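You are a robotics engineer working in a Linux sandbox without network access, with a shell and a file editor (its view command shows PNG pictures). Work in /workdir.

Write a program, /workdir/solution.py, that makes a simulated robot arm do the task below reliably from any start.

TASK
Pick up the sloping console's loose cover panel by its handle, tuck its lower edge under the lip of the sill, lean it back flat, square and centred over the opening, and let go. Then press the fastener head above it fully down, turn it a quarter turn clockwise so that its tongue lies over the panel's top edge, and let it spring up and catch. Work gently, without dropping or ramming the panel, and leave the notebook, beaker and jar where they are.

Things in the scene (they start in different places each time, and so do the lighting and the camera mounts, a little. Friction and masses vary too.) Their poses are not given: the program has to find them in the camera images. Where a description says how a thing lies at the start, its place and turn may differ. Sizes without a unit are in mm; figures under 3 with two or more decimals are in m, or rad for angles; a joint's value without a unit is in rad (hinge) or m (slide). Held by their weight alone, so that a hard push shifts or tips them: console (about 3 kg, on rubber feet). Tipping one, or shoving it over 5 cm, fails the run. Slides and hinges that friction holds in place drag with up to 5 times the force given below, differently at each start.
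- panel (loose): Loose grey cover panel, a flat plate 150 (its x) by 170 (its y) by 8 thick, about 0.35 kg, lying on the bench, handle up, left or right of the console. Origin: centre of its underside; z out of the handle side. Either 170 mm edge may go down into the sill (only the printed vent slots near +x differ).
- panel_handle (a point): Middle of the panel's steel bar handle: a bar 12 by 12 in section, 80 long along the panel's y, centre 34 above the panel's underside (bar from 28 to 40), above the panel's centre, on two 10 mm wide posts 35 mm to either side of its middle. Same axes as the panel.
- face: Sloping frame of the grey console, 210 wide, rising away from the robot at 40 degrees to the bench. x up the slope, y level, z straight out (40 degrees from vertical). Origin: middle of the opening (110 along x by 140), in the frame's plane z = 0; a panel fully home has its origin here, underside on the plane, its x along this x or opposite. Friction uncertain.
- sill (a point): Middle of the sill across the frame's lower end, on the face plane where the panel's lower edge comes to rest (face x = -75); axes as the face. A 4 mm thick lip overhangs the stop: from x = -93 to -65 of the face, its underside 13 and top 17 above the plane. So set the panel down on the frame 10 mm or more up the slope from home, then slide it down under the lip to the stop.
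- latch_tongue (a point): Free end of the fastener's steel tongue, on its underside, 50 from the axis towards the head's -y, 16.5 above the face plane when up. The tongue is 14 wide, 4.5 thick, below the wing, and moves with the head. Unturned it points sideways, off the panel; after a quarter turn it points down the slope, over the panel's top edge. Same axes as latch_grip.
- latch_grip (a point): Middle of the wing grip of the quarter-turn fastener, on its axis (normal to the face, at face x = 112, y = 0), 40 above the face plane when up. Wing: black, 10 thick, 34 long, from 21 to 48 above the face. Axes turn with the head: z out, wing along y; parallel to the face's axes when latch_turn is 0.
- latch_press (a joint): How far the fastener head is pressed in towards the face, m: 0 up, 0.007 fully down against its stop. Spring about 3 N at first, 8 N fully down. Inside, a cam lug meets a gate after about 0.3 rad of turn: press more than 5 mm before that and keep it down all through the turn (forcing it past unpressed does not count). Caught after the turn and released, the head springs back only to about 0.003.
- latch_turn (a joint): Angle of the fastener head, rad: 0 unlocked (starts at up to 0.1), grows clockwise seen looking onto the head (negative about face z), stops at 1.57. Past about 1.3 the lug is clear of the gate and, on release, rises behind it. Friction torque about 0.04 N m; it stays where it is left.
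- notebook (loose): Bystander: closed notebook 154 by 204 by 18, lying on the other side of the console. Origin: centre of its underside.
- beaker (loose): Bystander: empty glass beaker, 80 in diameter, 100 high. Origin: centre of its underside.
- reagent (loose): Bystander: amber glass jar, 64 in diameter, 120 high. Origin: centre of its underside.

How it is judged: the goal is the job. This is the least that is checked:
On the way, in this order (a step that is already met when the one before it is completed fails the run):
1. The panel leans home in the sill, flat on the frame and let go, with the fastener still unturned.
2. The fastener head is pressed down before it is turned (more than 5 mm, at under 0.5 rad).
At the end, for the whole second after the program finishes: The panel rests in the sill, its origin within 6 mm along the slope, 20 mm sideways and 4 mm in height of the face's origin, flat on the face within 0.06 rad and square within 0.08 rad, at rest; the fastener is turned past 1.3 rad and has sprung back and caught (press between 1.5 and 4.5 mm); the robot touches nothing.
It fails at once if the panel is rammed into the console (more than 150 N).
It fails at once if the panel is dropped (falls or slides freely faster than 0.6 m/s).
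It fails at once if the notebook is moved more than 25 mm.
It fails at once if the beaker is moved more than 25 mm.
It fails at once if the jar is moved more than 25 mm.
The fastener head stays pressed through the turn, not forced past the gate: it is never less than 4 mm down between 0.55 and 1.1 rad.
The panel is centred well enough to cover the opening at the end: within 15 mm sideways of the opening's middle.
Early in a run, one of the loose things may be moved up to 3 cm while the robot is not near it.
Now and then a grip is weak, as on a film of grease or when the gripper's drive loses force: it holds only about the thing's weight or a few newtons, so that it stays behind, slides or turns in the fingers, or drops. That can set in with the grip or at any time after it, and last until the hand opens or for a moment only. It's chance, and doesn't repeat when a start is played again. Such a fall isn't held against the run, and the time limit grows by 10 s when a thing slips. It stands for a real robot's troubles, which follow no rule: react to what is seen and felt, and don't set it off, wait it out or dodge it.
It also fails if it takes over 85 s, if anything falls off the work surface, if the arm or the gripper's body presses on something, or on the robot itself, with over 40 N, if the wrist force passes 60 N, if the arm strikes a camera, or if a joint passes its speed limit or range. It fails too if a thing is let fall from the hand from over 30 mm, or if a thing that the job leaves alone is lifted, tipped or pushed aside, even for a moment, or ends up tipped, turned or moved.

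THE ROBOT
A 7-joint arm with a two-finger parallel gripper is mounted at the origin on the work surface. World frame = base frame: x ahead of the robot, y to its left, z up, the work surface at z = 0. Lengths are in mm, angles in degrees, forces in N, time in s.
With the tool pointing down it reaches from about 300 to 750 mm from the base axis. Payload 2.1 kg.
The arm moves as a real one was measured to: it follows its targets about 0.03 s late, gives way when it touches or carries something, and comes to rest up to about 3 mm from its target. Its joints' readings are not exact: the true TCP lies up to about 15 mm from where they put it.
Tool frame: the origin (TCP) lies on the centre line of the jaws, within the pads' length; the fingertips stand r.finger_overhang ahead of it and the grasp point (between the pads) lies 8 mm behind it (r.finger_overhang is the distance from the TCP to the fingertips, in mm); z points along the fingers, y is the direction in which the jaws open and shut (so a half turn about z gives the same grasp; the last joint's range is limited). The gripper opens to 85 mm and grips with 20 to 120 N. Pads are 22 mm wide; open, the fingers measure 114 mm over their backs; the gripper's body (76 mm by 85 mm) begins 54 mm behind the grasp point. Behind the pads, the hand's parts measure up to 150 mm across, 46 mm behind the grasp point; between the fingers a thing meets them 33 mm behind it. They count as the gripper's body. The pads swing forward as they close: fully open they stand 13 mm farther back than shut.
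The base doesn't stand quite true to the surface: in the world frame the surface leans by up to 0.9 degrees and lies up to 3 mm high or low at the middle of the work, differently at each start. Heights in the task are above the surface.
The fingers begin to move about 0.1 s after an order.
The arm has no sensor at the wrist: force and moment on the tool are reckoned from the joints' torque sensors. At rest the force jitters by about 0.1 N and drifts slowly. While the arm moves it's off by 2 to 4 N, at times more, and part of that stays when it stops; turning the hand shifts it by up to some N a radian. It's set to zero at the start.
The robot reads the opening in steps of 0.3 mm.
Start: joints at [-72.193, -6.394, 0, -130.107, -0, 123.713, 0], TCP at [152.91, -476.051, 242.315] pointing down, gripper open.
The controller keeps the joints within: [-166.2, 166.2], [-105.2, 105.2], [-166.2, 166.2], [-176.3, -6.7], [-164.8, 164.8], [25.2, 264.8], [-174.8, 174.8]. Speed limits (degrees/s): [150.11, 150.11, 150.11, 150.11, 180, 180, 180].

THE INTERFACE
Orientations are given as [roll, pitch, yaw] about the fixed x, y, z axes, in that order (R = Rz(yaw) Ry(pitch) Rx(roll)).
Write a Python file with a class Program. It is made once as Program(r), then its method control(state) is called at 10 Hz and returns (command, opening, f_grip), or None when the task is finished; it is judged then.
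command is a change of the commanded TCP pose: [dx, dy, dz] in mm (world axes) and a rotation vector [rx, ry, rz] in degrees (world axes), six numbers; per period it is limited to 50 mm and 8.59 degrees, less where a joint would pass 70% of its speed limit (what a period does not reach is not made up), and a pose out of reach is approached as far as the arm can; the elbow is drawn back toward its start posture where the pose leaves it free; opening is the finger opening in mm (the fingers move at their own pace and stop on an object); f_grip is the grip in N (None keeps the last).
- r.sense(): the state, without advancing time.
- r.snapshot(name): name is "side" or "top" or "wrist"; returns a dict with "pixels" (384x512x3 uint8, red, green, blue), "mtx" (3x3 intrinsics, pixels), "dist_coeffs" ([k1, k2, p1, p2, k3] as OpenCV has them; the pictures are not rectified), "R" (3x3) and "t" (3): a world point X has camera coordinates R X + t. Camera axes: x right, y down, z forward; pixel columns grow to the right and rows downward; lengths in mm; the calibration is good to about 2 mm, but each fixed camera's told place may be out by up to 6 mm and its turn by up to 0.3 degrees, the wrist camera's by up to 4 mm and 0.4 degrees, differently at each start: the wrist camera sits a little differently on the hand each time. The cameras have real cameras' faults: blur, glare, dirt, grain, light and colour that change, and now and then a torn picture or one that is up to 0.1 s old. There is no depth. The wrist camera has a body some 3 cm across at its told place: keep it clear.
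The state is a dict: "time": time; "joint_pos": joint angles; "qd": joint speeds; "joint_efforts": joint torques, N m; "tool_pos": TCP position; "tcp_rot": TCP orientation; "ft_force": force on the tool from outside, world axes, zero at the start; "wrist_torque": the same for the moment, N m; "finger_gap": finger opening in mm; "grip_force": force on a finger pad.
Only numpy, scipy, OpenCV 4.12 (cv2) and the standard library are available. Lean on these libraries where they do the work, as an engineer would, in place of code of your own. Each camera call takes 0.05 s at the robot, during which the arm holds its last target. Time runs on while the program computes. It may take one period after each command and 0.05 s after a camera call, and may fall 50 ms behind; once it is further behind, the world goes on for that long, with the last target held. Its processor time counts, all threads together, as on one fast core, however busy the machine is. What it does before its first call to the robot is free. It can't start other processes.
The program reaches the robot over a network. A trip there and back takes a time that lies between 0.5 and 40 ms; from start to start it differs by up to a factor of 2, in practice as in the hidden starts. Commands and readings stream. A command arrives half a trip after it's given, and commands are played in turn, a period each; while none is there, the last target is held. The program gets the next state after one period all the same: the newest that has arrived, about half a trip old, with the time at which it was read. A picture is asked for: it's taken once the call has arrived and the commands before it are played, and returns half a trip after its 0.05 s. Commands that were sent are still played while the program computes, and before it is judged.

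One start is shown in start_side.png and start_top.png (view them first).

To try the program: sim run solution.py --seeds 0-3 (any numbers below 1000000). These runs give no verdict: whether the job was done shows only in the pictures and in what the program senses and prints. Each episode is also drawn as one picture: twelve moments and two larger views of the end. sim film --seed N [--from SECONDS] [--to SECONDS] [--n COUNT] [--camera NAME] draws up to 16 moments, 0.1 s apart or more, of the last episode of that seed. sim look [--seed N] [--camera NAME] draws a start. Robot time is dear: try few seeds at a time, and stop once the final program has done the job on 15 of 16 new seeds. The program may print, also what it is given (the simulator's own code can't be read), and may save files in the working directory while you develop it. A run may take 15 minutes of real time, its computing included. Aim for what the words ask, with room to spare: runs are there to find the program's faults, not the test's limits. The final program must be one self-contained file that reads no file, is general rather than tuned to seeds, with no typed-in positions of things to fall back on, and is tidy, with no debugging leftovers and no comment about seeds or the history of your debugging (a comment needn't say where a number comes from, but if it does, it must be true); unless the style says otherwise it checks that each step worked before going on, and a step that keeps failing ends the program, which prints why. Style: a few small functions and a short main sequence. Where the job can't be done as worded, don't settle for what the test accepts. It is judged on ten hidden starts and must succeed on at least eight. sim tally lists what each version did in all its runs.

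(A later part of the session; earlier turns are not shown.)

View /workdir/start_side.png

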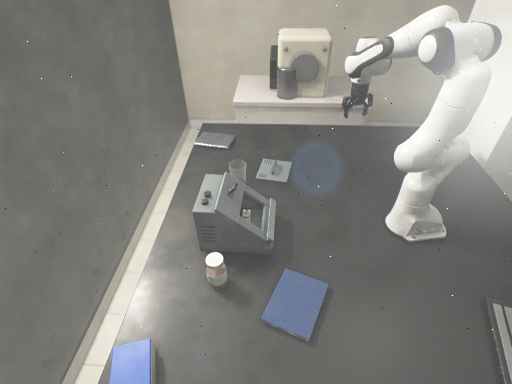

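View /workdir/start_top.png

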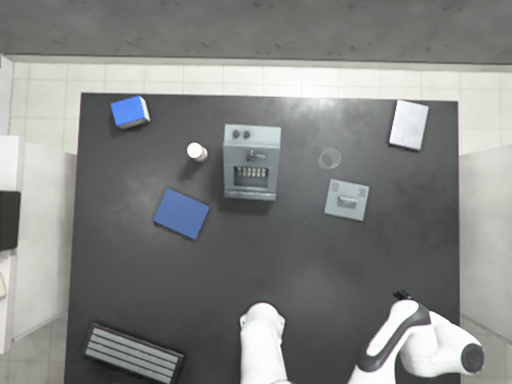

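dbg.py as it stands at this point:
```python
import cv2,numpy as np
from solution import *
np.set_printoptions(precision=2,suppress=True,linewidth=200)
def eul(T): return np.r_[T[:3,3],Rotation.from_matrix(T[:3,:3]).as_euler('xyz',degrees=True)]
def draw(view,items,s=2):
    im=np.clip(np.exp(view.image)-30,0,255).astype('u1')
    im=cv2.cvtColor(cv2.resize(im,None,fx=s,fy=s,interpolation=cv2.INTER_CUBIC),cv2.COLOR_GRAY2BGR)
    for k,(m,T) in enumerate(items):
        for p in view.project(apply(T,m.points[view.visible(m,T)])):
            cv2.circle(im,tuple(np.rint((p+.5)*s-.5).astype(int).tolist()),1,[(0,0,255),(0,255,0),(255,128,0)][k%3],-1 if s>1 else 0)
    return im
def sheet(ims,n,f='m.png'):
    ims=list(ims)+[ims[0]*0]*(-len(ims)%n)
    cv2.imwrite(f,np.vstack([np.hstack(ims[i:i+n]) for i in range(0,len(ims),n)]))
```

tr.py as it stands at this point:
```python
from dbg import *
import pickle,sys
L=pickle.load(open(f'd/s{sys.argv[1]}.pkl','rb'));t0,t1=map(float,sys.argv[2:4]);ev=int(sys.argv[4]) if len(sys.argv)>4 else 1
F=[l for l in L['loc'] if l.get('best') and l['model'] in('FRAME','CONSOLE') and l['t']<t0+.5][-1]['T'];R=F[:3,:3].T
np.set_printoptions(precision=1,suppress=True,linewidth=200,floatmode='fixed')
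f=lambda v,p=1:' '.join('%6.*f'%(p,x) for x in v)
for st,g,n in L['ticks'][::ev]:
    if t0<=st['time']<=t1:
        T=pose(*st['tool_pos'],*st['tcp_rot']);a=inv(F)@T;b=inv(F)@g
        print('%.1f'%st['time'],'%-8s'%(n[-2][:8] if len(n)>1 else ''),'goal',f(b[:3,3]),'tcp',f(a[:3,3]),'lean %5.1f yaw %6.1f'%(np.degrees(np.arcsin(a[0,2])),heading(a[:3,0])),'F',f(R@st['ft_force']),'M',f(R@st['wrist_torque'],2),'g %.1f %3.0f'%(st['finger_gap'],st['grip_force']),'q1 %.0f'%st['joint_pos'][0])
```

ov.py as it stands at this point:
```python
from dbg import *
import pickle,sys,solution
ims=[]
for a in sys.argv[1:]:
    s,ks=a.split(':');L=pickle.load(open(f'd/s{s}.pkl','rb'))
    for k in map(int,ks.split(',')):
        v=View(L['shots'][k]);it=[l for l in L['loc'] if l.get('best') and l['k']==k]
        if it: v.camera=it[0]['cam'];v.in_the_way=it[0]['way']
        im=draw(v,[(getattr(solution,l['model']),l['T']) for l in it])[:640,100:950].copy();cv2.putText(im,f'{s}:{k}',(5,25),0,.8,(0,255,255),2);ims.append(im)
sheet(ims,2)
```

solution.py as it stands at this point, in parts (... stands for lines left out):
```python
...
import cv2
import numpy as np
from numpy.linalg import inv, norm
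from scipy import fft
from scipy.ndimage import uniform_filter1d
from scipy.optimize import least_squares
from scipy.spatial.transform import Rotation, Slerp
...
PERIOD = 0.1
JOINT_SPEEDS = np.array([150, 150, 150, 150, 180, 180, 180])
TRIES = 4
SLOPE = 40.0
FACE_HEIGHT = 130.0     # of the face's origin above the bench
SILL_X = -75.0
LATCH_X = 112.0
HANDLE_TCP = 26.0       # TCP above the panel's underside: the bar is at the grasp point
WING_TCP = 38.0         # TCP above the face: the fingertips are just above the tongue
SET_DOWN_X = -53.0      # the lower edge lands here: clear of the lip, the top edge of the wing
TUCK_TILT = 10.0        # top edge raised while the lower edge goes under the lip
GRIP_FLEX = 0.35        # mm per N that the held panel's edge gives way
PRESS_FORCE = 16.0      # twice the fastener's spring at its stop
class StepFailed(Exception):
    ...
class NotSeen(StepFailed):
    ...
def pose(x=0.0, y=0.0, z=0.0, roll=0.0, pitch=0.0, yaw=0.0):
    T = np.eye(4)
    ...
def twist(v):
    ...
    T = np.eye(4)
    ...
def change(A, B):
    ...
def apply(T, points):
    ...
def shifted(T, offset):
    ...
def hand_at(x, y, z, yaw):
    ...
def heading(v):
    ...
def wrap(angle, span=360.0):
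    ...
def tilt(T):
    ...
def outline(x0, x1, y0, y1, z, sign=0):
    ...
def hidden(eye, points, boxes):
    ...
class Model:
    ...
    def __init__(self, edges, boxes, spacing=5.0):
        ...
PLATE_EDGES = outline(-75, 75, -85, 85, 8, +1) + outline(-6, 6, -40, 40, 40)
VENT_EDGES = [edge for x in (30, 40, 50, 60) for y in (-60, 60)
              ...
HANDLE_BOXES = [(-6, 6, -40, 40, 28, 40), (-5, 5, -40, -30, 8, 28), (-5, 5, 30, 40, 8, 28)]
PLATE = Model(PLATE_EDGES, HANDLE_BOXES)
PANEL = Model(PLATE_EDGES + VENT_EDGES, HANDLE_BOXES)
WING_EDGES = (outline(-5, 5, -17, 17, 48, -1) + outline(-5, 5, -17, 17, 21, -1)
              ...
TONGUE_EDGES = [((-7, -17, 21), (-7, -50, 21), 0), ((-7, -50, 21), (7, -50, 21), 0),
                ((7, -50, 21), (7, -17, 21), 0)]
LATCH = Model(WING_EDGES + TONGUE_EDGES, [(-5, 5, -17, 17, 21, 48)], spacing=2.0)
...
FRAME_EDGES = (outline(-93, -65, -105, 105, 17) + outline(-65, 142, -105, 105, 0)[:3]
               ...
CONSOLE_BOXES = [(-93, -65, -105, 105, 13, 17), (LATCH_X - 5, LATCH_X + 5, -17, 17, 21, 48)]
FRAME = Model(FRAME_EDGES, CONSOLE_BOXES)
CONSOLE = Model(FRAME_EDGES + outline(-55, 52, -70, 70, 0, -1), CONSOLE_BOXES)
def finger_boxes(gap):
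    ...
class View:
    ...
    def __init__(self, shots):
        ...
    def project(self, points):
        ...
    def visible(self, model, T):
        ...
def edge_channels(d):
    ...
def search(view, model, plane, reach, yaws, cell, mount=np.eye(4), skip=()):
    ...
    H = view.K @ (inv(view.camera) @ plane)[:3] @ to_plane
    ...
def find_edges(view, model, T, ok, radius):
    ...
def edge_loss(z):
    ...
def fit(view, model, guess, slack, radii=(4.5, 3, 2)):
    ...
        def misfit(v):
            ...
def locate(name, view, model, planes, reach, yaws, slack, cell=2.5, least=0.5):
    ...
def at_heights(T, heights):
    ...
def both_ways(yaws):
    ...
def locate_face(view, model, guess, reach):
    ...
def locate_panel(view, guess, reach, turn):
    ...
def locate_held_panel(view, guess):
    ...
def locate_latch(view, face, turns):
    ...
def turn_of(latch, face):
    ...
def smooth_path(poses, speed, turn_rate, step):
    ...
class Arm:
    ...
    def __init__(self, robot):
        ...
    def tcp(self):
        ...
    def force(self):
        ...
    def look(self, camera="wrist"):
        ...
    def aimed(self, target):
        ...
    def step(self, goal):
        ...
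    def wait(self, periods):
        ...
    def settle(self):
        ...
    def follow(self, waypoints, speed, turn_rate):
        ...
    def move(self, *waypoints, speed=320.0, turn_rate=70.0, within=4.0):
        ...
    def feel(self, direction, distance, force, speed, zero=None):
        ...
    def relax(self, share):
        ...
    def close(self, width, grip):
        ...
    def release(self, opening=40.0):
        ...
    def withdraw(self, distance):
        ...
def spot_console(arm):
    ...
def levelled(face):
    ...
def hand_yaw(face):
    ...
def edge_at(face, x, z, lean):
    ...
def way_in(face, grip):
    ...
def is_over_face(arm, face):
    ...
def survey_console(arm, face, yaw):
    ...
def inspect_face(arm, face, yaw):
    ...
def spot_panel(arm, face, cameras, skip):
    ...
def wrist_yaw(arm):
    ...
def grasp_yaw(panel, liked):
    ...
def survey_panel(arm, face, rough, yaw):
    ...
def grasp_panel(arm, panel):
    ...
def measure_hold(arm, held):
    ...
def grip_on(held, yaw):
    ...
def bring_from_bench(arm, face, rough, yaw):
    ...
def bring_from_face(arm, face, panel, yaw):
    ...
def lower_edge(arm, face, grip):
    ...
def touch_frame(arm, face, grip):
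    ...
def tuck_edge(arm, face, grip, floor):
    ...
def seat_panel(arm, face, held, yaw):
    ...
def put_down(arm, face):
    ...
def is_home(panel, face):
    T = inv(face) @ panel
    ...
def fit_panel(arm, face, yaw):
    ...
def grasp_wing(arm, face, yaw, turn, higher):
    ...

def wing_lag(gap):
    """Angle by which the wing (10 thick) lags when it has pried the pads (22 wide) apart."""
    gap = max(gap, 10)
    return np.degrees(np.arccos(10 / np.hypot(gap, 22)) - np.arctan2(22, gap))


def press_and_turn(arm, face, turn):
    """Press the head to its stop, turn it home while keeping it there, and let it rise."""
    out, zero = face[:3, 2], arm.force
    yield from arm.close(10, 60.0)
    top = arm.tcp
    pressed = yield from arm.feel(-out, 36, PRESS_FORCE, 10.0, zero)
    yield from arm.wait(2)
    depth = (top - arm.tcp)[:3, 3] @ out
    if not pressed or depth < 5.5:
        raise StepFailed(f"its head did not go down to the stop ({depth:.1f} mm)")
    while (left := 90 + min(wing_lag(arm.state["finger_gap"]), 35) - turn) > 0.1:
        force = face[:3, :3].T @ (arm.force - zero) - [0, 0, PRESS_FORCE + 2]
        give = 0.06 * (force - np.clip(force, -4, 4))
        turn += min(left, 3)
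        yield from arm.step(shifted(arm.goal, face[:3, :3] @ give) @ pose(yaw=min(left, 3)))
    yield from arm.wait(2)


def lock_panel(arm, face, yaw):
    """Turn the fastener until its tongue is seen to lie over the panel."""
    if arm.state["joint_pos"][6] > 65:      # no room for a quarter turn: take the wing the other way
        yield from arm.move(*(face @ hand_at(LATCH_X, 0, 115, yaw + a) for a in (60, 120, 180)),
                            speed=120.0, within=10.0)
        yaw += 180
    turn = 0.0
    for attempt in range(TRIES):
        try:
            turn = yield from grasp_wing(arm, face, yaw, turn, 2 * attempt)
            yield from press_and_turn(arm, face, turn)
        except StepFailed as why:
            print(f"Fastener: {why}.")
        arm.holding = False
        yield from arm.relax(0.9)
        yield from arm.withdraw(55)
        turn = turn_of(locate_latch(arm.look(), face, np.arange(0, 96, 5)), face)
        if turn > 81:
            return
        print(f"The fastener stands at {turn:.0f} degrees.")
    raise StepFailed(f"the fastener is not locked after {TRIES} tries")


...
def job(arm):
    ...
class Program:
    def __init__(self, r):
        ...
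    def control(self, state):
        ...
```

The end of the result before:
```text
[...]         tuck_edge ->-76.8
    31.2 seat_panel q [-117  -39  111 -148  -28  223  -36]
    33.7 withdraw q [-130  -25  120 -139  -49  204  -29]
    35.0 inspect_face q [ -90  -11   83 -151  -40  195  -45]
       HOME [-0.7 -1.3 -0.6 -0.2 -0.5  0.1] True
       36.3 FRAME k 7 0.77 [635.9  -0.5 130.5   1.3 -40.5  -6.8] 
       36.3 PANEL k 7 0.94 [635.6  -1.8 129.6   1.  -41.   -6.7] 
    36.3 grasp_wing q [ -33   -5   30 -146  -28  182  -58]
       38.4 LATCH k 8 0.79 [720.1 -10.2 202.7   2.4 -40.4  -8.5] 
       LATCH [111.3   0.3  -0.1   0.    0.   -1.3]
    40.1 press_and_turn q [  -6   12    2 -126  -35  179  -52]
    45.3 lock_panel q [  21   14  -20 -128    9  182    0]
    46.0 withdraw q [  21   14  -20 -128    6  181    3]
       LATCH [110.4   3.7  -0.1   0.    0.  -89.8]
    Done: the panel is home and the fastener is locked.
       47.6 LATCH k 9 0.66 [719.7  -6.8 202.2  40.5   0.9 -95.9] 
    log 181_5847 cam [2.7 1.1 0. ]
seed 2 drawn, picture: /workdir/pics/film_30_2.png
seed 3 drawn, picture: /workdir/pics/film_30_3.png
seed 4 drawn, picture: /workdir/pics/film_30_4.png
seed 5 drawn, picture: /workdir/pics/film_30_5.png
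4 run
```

```bash
cd /workdir; cat > sm.py <<'E'
from dbg import *
import pickle,sys,re
lo=np.array([-166.2,-105.2,-166.2,-176.3,-164.8,25.2,-174.8]);hi=np.array([166.2,105.2,166.2,-6.7,164.8,264.8,174.8])
for s in sys.argv[1:]:
    L=pickle.load(open(f'd/s{s}.pkl','rb'));t=open(f'd/s{s}.txt').read();K=L['ticks']
    q=np.array([k[0]['joint_pos'] for k in K]);m=np.minimum(q-lo,hi-q).min(0)
    P=[pose(*k[0]['tool_pos'],*k[0]['tcp_rot']) for k in K]
    tr=[i for i,k in enumerate(K) if 'press_and_turn' in k[2] and 'feel' not in k[2] and 'close' not in k[2]]
    dep=''
    if tr:
        c=[i for i,k in enumerate(K) if 'press_and_turn' in k[2] and 'close' in k[2]][-1];z=[(inv(P[c])@P[i])[2,3] for i in tr[2:] if i>c]
        if z:
            e=max(tr);dep='press %.1f-%.1f drift %s'%(min(z),max(z),(inv(P[c])@P[e])[:2,3].round(1))
            dep+=' kick %.1f'%max(norm((P[i]-P[e])[:3,3]-P[e][:3,2]*((P[i]-P[e])[:3,3]@P[e][:3,2])) for i in range(e,min(e+12,len(P))))
    sh={}
    for l in L['loc']:
        if l.get('best'): sh[l['model']]=min(sh.get(l['model'],1),round(float(l['s']),2))
    print(s,re.search(r'\((\S+) s',t)[1],re.search(r"wrist_N.*}",t)[0].replace("'",''),'margin',m.round().astype(int),dep,sh)
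    print('    ',' | '.join(x.strip() for x in t.split('\n') if re.search(r'HOME|->|  LATCH \[|^    [A-Z]|Trace',x)))
E
python3 sm.py 2 3 4 5; python3 tr.py 4 15 16.5; python3 tr.py 3 22.2 31.6 2; python3 ov.py 4:4,5 3:2,8
```

View /workdir/m.png

View /workdir/pics/film_30_3.png

```text
2 44.43 wrist_N: 23.21, joint_speed: 0.75} margin [ 58  69  62  10 100  43  71] press 6.7-6.9 drift [ 2.7 -2.3] kick 0.5 {'CONSOLE': 0.68, 'PANEL': 0.79, 'FRAME': 0.6, 'LATCH': 0.52}
     touch_frame ->2.8 | tuck_edge ->-77.6 | HOME [ 0.2 -0.3 -2.   0.5  0.2 -0. ] True | LATCH [111.4  -4.5  -0.   -0.   -0.   -1.9] | LATCH [112.5  -4.4   0.   -0.    0.  -90.2] | Done: the panel is home and the fastener is locked.
3 49.24 wrist_N: 20.72, joint_speed: 0.76} margin [ 53  69  55   7 106  38  66] press 8.7-8.8 drift [-1.5  0.3] kick 0.6 {'CONSOLE': 0.58, 'PANEL': 0.81, 'FRAME': 0.67, 'LATCH': 0.48}
     touch_frame ->-0.4 | tuck_edge ->-73.8 | HOME [-0.3 -1.2  1.8  0.6 -0.4  0.1] True | LATCH [109.8   0.2  -0.1   0.   -0.   -2.2] | LATCH [112.2  -1.   -0.1   0.    0.  -89.1] | Done: the panel is home and the fastener is locked.
4 46.86 wrist_N: 19.38, joint_speed: 0.77} margin [ 50  66  53  17 101  49  67] press 7.0-7.2 drift [0.8 0.2] kick 2.8 {'CONSOLE': 0.64, 'PANEL': 0.78, 'FRAME': 0.8, 'LATCH': 0.66}
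     touch_frame ->-1.4 | tuck_edge ->-76.3 | HOME [-0.3  0.2 -0.6 -0.8 -0.4  0.1] True | LATCH [110.8  -0.2  -0.1   0.    0.   -4.9] | LATCH [111.6   1.2  -0.1   0.   -0.  -89.2] | Done: the panel is home and the fastener is locked.
5 49.06 wrist_N: 23.4, joint_speed: 0.79} margin [ 37  66  46  20 115  41  91] press 7.3-7.5 drift [-0.5  0.4] kick 1.1 {'CONSOLE': 0.72, 'PANEL': 0.82, 'FRAME': 0.77, 'LATCH': 0.66}
     touch_frame ->0.1 | tuck_edge ->-76.8 | HOME [-0.7 -1.3 -0.6 -0.2 -0.5  0.1] True | LATCH [111.3   0.3  -0.1   0.    0.   -1.3] | LATCH [110.4   3.7  -0.1   0.    0.  -89.8] | Done: the panel is home and the fastener is locked.
15.0 wait     goal  -94.9 -297.7  -46.3 tcp  -94.9 -297.7  -46.3 lean -40.0 yaw   86.3 F    6.2    3.5   -2.8 M   0.57  -0.97   0.06 g 40.0   0 q1 -30
15.1 wait     goal  -94.9 -297.7  -46.3 tcp  -94.9 -297.7  -46.3 lean -40.0 yaw   86.3 F    6.3    3.3   -3.0 M   0.56  -1.02   0.07 g 30.5   0 q1 -30
15.2 wait     goal  -94.9 -297.7  -46.3 tcp  -95.0 -297.7  -46.3 lean -40.0 yaw   86.3 F    6.3    3.4   -3.0 M   0.57  -1.00   0.07 g 15.4   0 q1 -30
15.3 wait     goal  -94.9 -297.7  -46.3 tcp  -94.7 -297.7  -46.3 lean -40.0 yaw   86.3 F    6.1    3.8   -1.4 M   0.66  -0.67  -0.03 g 10.6  81 q1 -30
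15.4 follow   goal  -94.4 -297.7  -45.7 tcp  -94.6 -297.7  -46.3 lean -40.0 yaw   86.3 F    6.2    4.0   -1.4 M   0.64  -0.79  -0.02 g 10.6  81 q1 -29
15.5 follow   goal  -92.9 -297.7  -44.0 tcp  -94.6 -297.7  -46.3 lean -40.0 yaw   86.3 F    5.9    3.9   -1.2 M   0.65  -0.71  -0.03 g 10.6  81 q1 -29
15.6 follow   goal  -90.5 -297.7  -41.1 tcp  -94.5 -297.7  -46.3 lean -39.9 yaw   86.3 F    4.3    3.9   -4.4 M   0.62  -0.92   0.01 g 10.6  80 q1 -29
15.7 follow   goal  -87.4 -297.8  -37.4 tcp  -94.2 -297.8  -46.0 lean -39.9 yaw   86.3 F    2.6    4.4   -6.7 M   0.70  -0.93  -0.03 g 10.6  80 q1 -29
15.8 follow   goal  -84.7 -297.8  -34.2 tcp  -91.5 -298.0  -43.3 lean -39.9 yaw   86.3 F    0.5    2.6   -7.2 M   0.48  -0.67   0.03 g 10.4  82 q1 -29
15.9 follow   goal  -82.9 -297.8  -32.1 tcp  -87.1 -298.1  -38.6 lean -39.9 yaw   86.3 F    2.0    3.3   -8.1 M   0.65  -0.93  -0.01 g 10.4  82 q1 -29
16.0 follow   goal  -82.1 -297.8  -31.1 tcp  -84.1 -298.1  -35.1 lean -39.9 yaw   86.3 F    2.0    3.7   -7.6 M   0.71  -0.89  -0.06 g 10.4  82 q1 -29
16.1 follow   goal  -82.0 -297.8  -31.1 tcp  -83.3 -298.0  -33.9 lean -40.0 yaw   86.3 F    1.0    4.0   -7.8 M   0.73  -0.78  -0.10 g 10.4  82 q1 -29
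16.2 wait     goal  -82.0 -297.8  -31.1 tcp  -83.6 -298.0  -33.8 lean -40.0 yaw   86.3 F   -0.2    3.7   -7.4 M   0.66  -0.60  -0.12 g 10.4  82 q1 -29
16.3 wait     goal  -82.0 -297.8  -31.1 tcp  -83.7 -298.0  -33.8 lean -40.0 yaw   86.3 F   -0.4    2.6   -7.6 M   0.52  -0.58  -0.06 g 10.4  82 q1 -29
16.4 follow   goal  -81.4 -298.0  -31.2 tcp  -83.6 -298.0  -33.8 lean -40.0 yaw   86.3 F   -0.3    2.6   -7.4 M   0.52  -0.57  -0.05 g 10.4  82 q1 -29
22.5 follow   goal   16.6   -0.9   72.8 tcp   16.0   -0.7   75.0 lean   9.5 yaw  -90.0 F   -3.1   -0.6   -1.8 M  -0.03   1.80  -0.08 g 10.4  81 q1 40
22.7 follow   goal   16.6   -0.9   65.3 tcp   15.9   -1.1   71.5 lean   9.5 yaw  -90.0 F   -2.9   -1.4   -1.2 M  -0.11   1.78  -0.06 g 10.4  81 q1 36
22.9 follow   goal   16.7   -0.9   55.9 tcp   15.8   -0.8   62.8 lean   9.5 yaw  -90.0 F   -2.4   -1.0   -1.9 M  -0.04   1.77  -0.04 g 10.4  81 q1 34
23.1 follow   goal   16.7   -0.8   50.6 tcp   16.0   -0.7   53.4 lean   9.6 yaw  -90.0 F   -2.7   -0.8   -2.7 M  -0.02   1.79  -0.05 g 10.4  81 q1 32
23.3 follow   goal   16.7   -0.8   49.9 tcp   16.2   -0.8   49.6 lean   9.6 yaw  -90.1 F   -2.3   -0.4   -3.3 M   0.03   1.76  -0.04 g 10.4  81 q1 31
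23.5 wait     goal   16.7   -0.8   49.9 tcp   16.1   -0.5   49.1 lean   9.6 yaw  -90.1 F   -2.5   -0.6   -3.4 M   0.03   1.78  -0.04 g 10.4  81 q1 29
23.7 feel     goal   16.1   -0.4   46.6 tcp   16.1   -0.3   48.8 lean   9.6 yaw  -90.2 F   -3.0   -0.6   -3.0 M   0.01   1.80  -0.05 g 10.4  81 q1 28
23.9 feel     goal   16.1   -0.4   44.2 tcp   16.2   -0.4   46.6 lean   9.6 yaw  -90.1 F   -3.1   -1.1   -0.8 M  -0.10   1.81  -0.05 g 10.4  81 q1 26
24.1 feel     goal   16.1   -0.4   41.8 tcp   16.1   -0.5   44.1 lean   9.6 yaw  -90.0 F   -2.4   -1.0   -2.2 M  -0.05   1.77  -0.03 g 10.4  81 q1 24
24.3 feel     goal   16.1   -0.4   39.4 tcp   16.1   -0.5   41.8 lean   9.6 yaw  -90.0 F   -3.4    0.1   -1.2 M  -0.02   1.83  -0.07 g 10.4  81 q1 23
24.5 feel     goal   16.1   -0.4   37.0 tcp   16.1   -0.4   39.3 lean   9.6 yaw  -90.0 F   -3.0   -2.0   -2.6 M  -0.10   1.80  -0.06 g 10.4  81 q1 21
24.7 feel     goal   16.1   -0.4   34.6 tcp   16.5   -0.4   37.5 lean   9.7 yaw  -90.1 F   -2.9   -0.6    1.8 M  -0.12   1.83  -0.01 g 10.4  81 q1 19
24.9 wait     goal   16.1   -0.4   34.6 tcp   17.0   -0.4   36.6 lean   9.8 yaw  -90.1 F   -3.6   -0.9    4.4 M  -0.12   1.91  -0.06 g 10.4  81 q1 18
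25.1 follow   goal   16.1   -0.4   35.1 tcp   17.1   -0.5   36.5 lean   9.9 yaw  -90.1 F   -2.9    0.2    6.0 M  -0.05   1.79  -0.04 g 10.4  81 q1 16
25.3 follow   goal   16.4   -0.6   38.1 tcp   17.2   -0.5   36.6 lean  10.0 yaw  -90.1 F   -3.7    0.6    4.3 M   0.02   2.09  -0.04 g 10.4  81 q1 15
25.5 follow   goal   16.7   -0.8   40.8 tcp   16.9   -0.7   38.4 lean   9.9 yaw  -90.1 F   -3.2   -0.8   -3.0 M  -0.01   1.90  -0.06 g 10.4  81 q1 14
25.7 wait     goal   16.7   -0.8   41.0 tcp   17.9   -0.8   40.2 lean  10.0 yaw  -90.0 F   -3.8   -1.9   -3.4 M  -0.06   1.85  -0.09 g 10.4  81 q1 12
25.9 feel     goal   15.9   -0.8   40.2 tcp   17.4   -0.8   40.2 lean   9.9 yaw  -90.0 F   -2.7   -1.3   -3.2 M  -0.04   1.80  -0.05 g 10.4  81 q1 11
26.1 feel     goal   12.9   -0.8   40.2 tcp   15.3   -0.9   40.0 lean   9.7 yaw  -90.0 F   -3.5   -0.8   -3.6 M   0.01   1.84  -0.09 g 10.4  81 q1 10
26.3 feel     goal    9.9   -0.8   40.2 tcp   12.3   -0.8   40.9 lean   9.8 yaw  -90.1 F   -2.5   -0.4   -3.8 M   0.06   1.77  -0.03 g 10.4  81 q1 10
26.5 feel     goal    6.9   -0.8   40.2 tcp    9.4   -0.8   41.0 lean   9.7 yaw  -90.1 F   -1.7    0.1   -4.2 M   0.10   1.71   0.00 g 10.4  81 q1 9
26.7 feel     goal    3.9   -0.8   40.2 tcp    6.4   -0.7   40.9 lean   9.8 yaw  -90.1 F   -1.7   -0.4   -4.2 M   0.08   1.73  -0.00 g 10.4  81 q1 8
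26.9 feel     goal    0.9   -0.8   40.2 tcp    3.4   -0.7   41.0 lean   9.8 yaw  -90.1 F   -0.7   -2.5   -2.9 M  -0.13   1.66   0.04 g 10.4  81 q1 7
27.1 feel     goal   -2.1   -0.8   40.2 tcp    0.4   -0.7   40.9 lean   9.8 yaw  -90.1 F   -1.8   -1.5   -2.8 M  -0.06   1.72  -0.01 g 10.4  81 q1 7
27.3 feel     goal   -5.1   -0.8   40.2 tcp   -2.6   -0.7   41.0 lean   9.8 yaw  -90.1 F   -2.9   -2.2   -3.1 M  -0.09   1.79  -0.04 g 10.4  81 q1 6
27.5 feel     goal   -8.1   -0.8   40.2 tcp   -3.4   -0.7   41.4 lean  10.0 yaw  -90.0 F   -1.4   -1.2   -3.0 M  -0.01   1.19  -0.01 g 10.4  81 q1 6
27.7 feel     goal  -11.1   -0.8   40.2 tcp   -3.9   -0.7   42.0 lean  10.3 yaw  -90.0 F    1.5   -2.4   -3.2 M  -0.06   0.46   0.01 g 10.4  81 q1 5
27.9 feel     goal  -14.1   -0.8   40.2 tcp   -4.4   -0.7   42.4 lean  10.6 yaw  -90.0 F    4.6   -3.7   -2.3 M  -0.16  -0.27   0.04 g 10.4  81 q1 5
28.1 feel     goal  -17.1   -0.8   40.2 tcp   -5.0   -0.7   43.0 lean  11.0 yaw  -90.0 F    5.8   -2.0   -1.5 M  -0.08  -0.89   0.01 g 10.4  81 q1 5
28.3 wait     goal  -17.1   -0.8   40.2 tcp   -5.4   -0.7   43.4 lean  11.2 yaw  -90.0 F    8.6   -2.3   -1.6 M  -0.06  -1.43   0.06 g 10.4  80 q1 4
28.5 relax    goal  -13.2   -0.8   41.2 tcp   -5.4   -0.7   43.3 lean  11.2 yaw  -90.0 F    7.6   -2.1   -1.9 M  -0.08  -1.17   0.05 g 10.4  81 q1 4
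28.7 wait     goal  -11.3   -0.7   41.8 tcp   -4.9   -0.7   43.0 lean  10.9 yaw  -90.0 F    4.9   -0.8   -4.0 M  -0.02  -0.30   0.06 g 10.4  80 q1 4
28.9 follow   goal  -11.1   -0.7   41.5 tcp   -4.7   -0.7   43.0 lean  10.7 yaw  -90.0 F    3.9   -0.8   -4.8 M   0.01  -0.11   0.03 g 10.4  80 q1 4
29.1 follow   goal   -9.6   -0.8   39.6 tcp   -4.6   -0.7   42.6 lean  10.5 yaw  -90.0 F    3.7   -0.4   -3.3 M   0.02  -0.25   0.02 g 10.4  80 q1 3
29.3 follow   goal   -7.0   -0.8   35.9 tcp   -3.4   -0.8   40.3 lean   9.2 yaw  -89.9 F    1.8   -0.1   -0.5 M   0.04   0.07  -0.04 g 10.4  81 q1 3
29.5 follow   goal   -4.5   -0.8   32.3 tcp   -1.9   -1.0   36.2 lean   7.0 yaw  -89.9 F    1.9   -0.7   -2.3 M   0.01   0.36   0.02 g 10.4  81 q1 3
29.7 follow   goal   -2.9   -0.8   29.4 tcp   -0.7   -1.2   32.5 lean   4.9 yaw  -89.9 F    1.9   -1.1   -0.9 M  -0.09   0.50   0.07 g 10.4  81 q1 2
29.9 follow   goal   -1.9   -0.8   26.9 tcp    0.4   -1.3   29.7 lean   2.9 yaw  -89.9 F    1.3   -1.5   -1.3 M  -0.11   0.55   0.07 g 10.4  81 q1 2
30.1 follow   goal   -1.3   -0.8   25.5 tcp    1.1   -1.4   27.4 lean   1.1 yaw  -89.9 F   -1.7   -1.3    8.6 M  -0.11   1.22   0.04 g 10.4  82 q1 1
30.3 follow   goal   -1.2   -0.8   25.3 tcp    1.1   -1.4   27.4 lean   0.3 yaw  -89.9 F   -1.7   -1.9    2.6 M  -0.16   0.83   0.04 g 10.4  81 q1 -0
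30.5 wait     goal   -1.2   -0.8   25.3 tcp    1.1   -1.4   27.4 lean   0.3 yaw  -89.9 F   -1.9   -2.5    2.3 M  -0.23   0.81   0.08 g 10.4  81 q1 -1
30.7 relax    goal   -0.8   -1.0   25.7 tcp    1.1   -1.4   27.4 lean   0.3 yaw  -90.0 F   -2.3   -2.3    1.9 M  -0.25   0.85   0.10 g 10.4  81 q1 -1
30.9 wait     goal   -0.5   -1.0   25.9 tcp    1.2   -1.5   27.5 lean   0.2 yaw  -90.0 F   -2.0   -2.0    1.3 M  -0.22   0.90   0.09 g 10.4  81 q1 -2
31.1 wait     goal   -0.5   -1.0   25.9 tcp    1.2   -1.5   27.5 lean   0.2 yaw  -90.0 F   -1.9   -1.8    1.2 M  -0.23   0.91   0.12 g 10.4  81 q1 -3
31.3 wait     goal   -0.5   -1.0   25.9 tcp    1.4   -1.3   27.4 lean   0.2 yaw  -90.0 F   -1.9   -1.0    0.1 M  -0.05   0.97  -0.08 g 21.0   0 q1 -3
31.5 follow   goal   -0.5   -1.0   27.9 tcp    1.6   -1.1   27.4 lean   0.2 yaw  -90.0 F   -1.8   -1.0   -0.3 M  -0.03   0.96  -0.08 g 40.0   0 q1 -4
```

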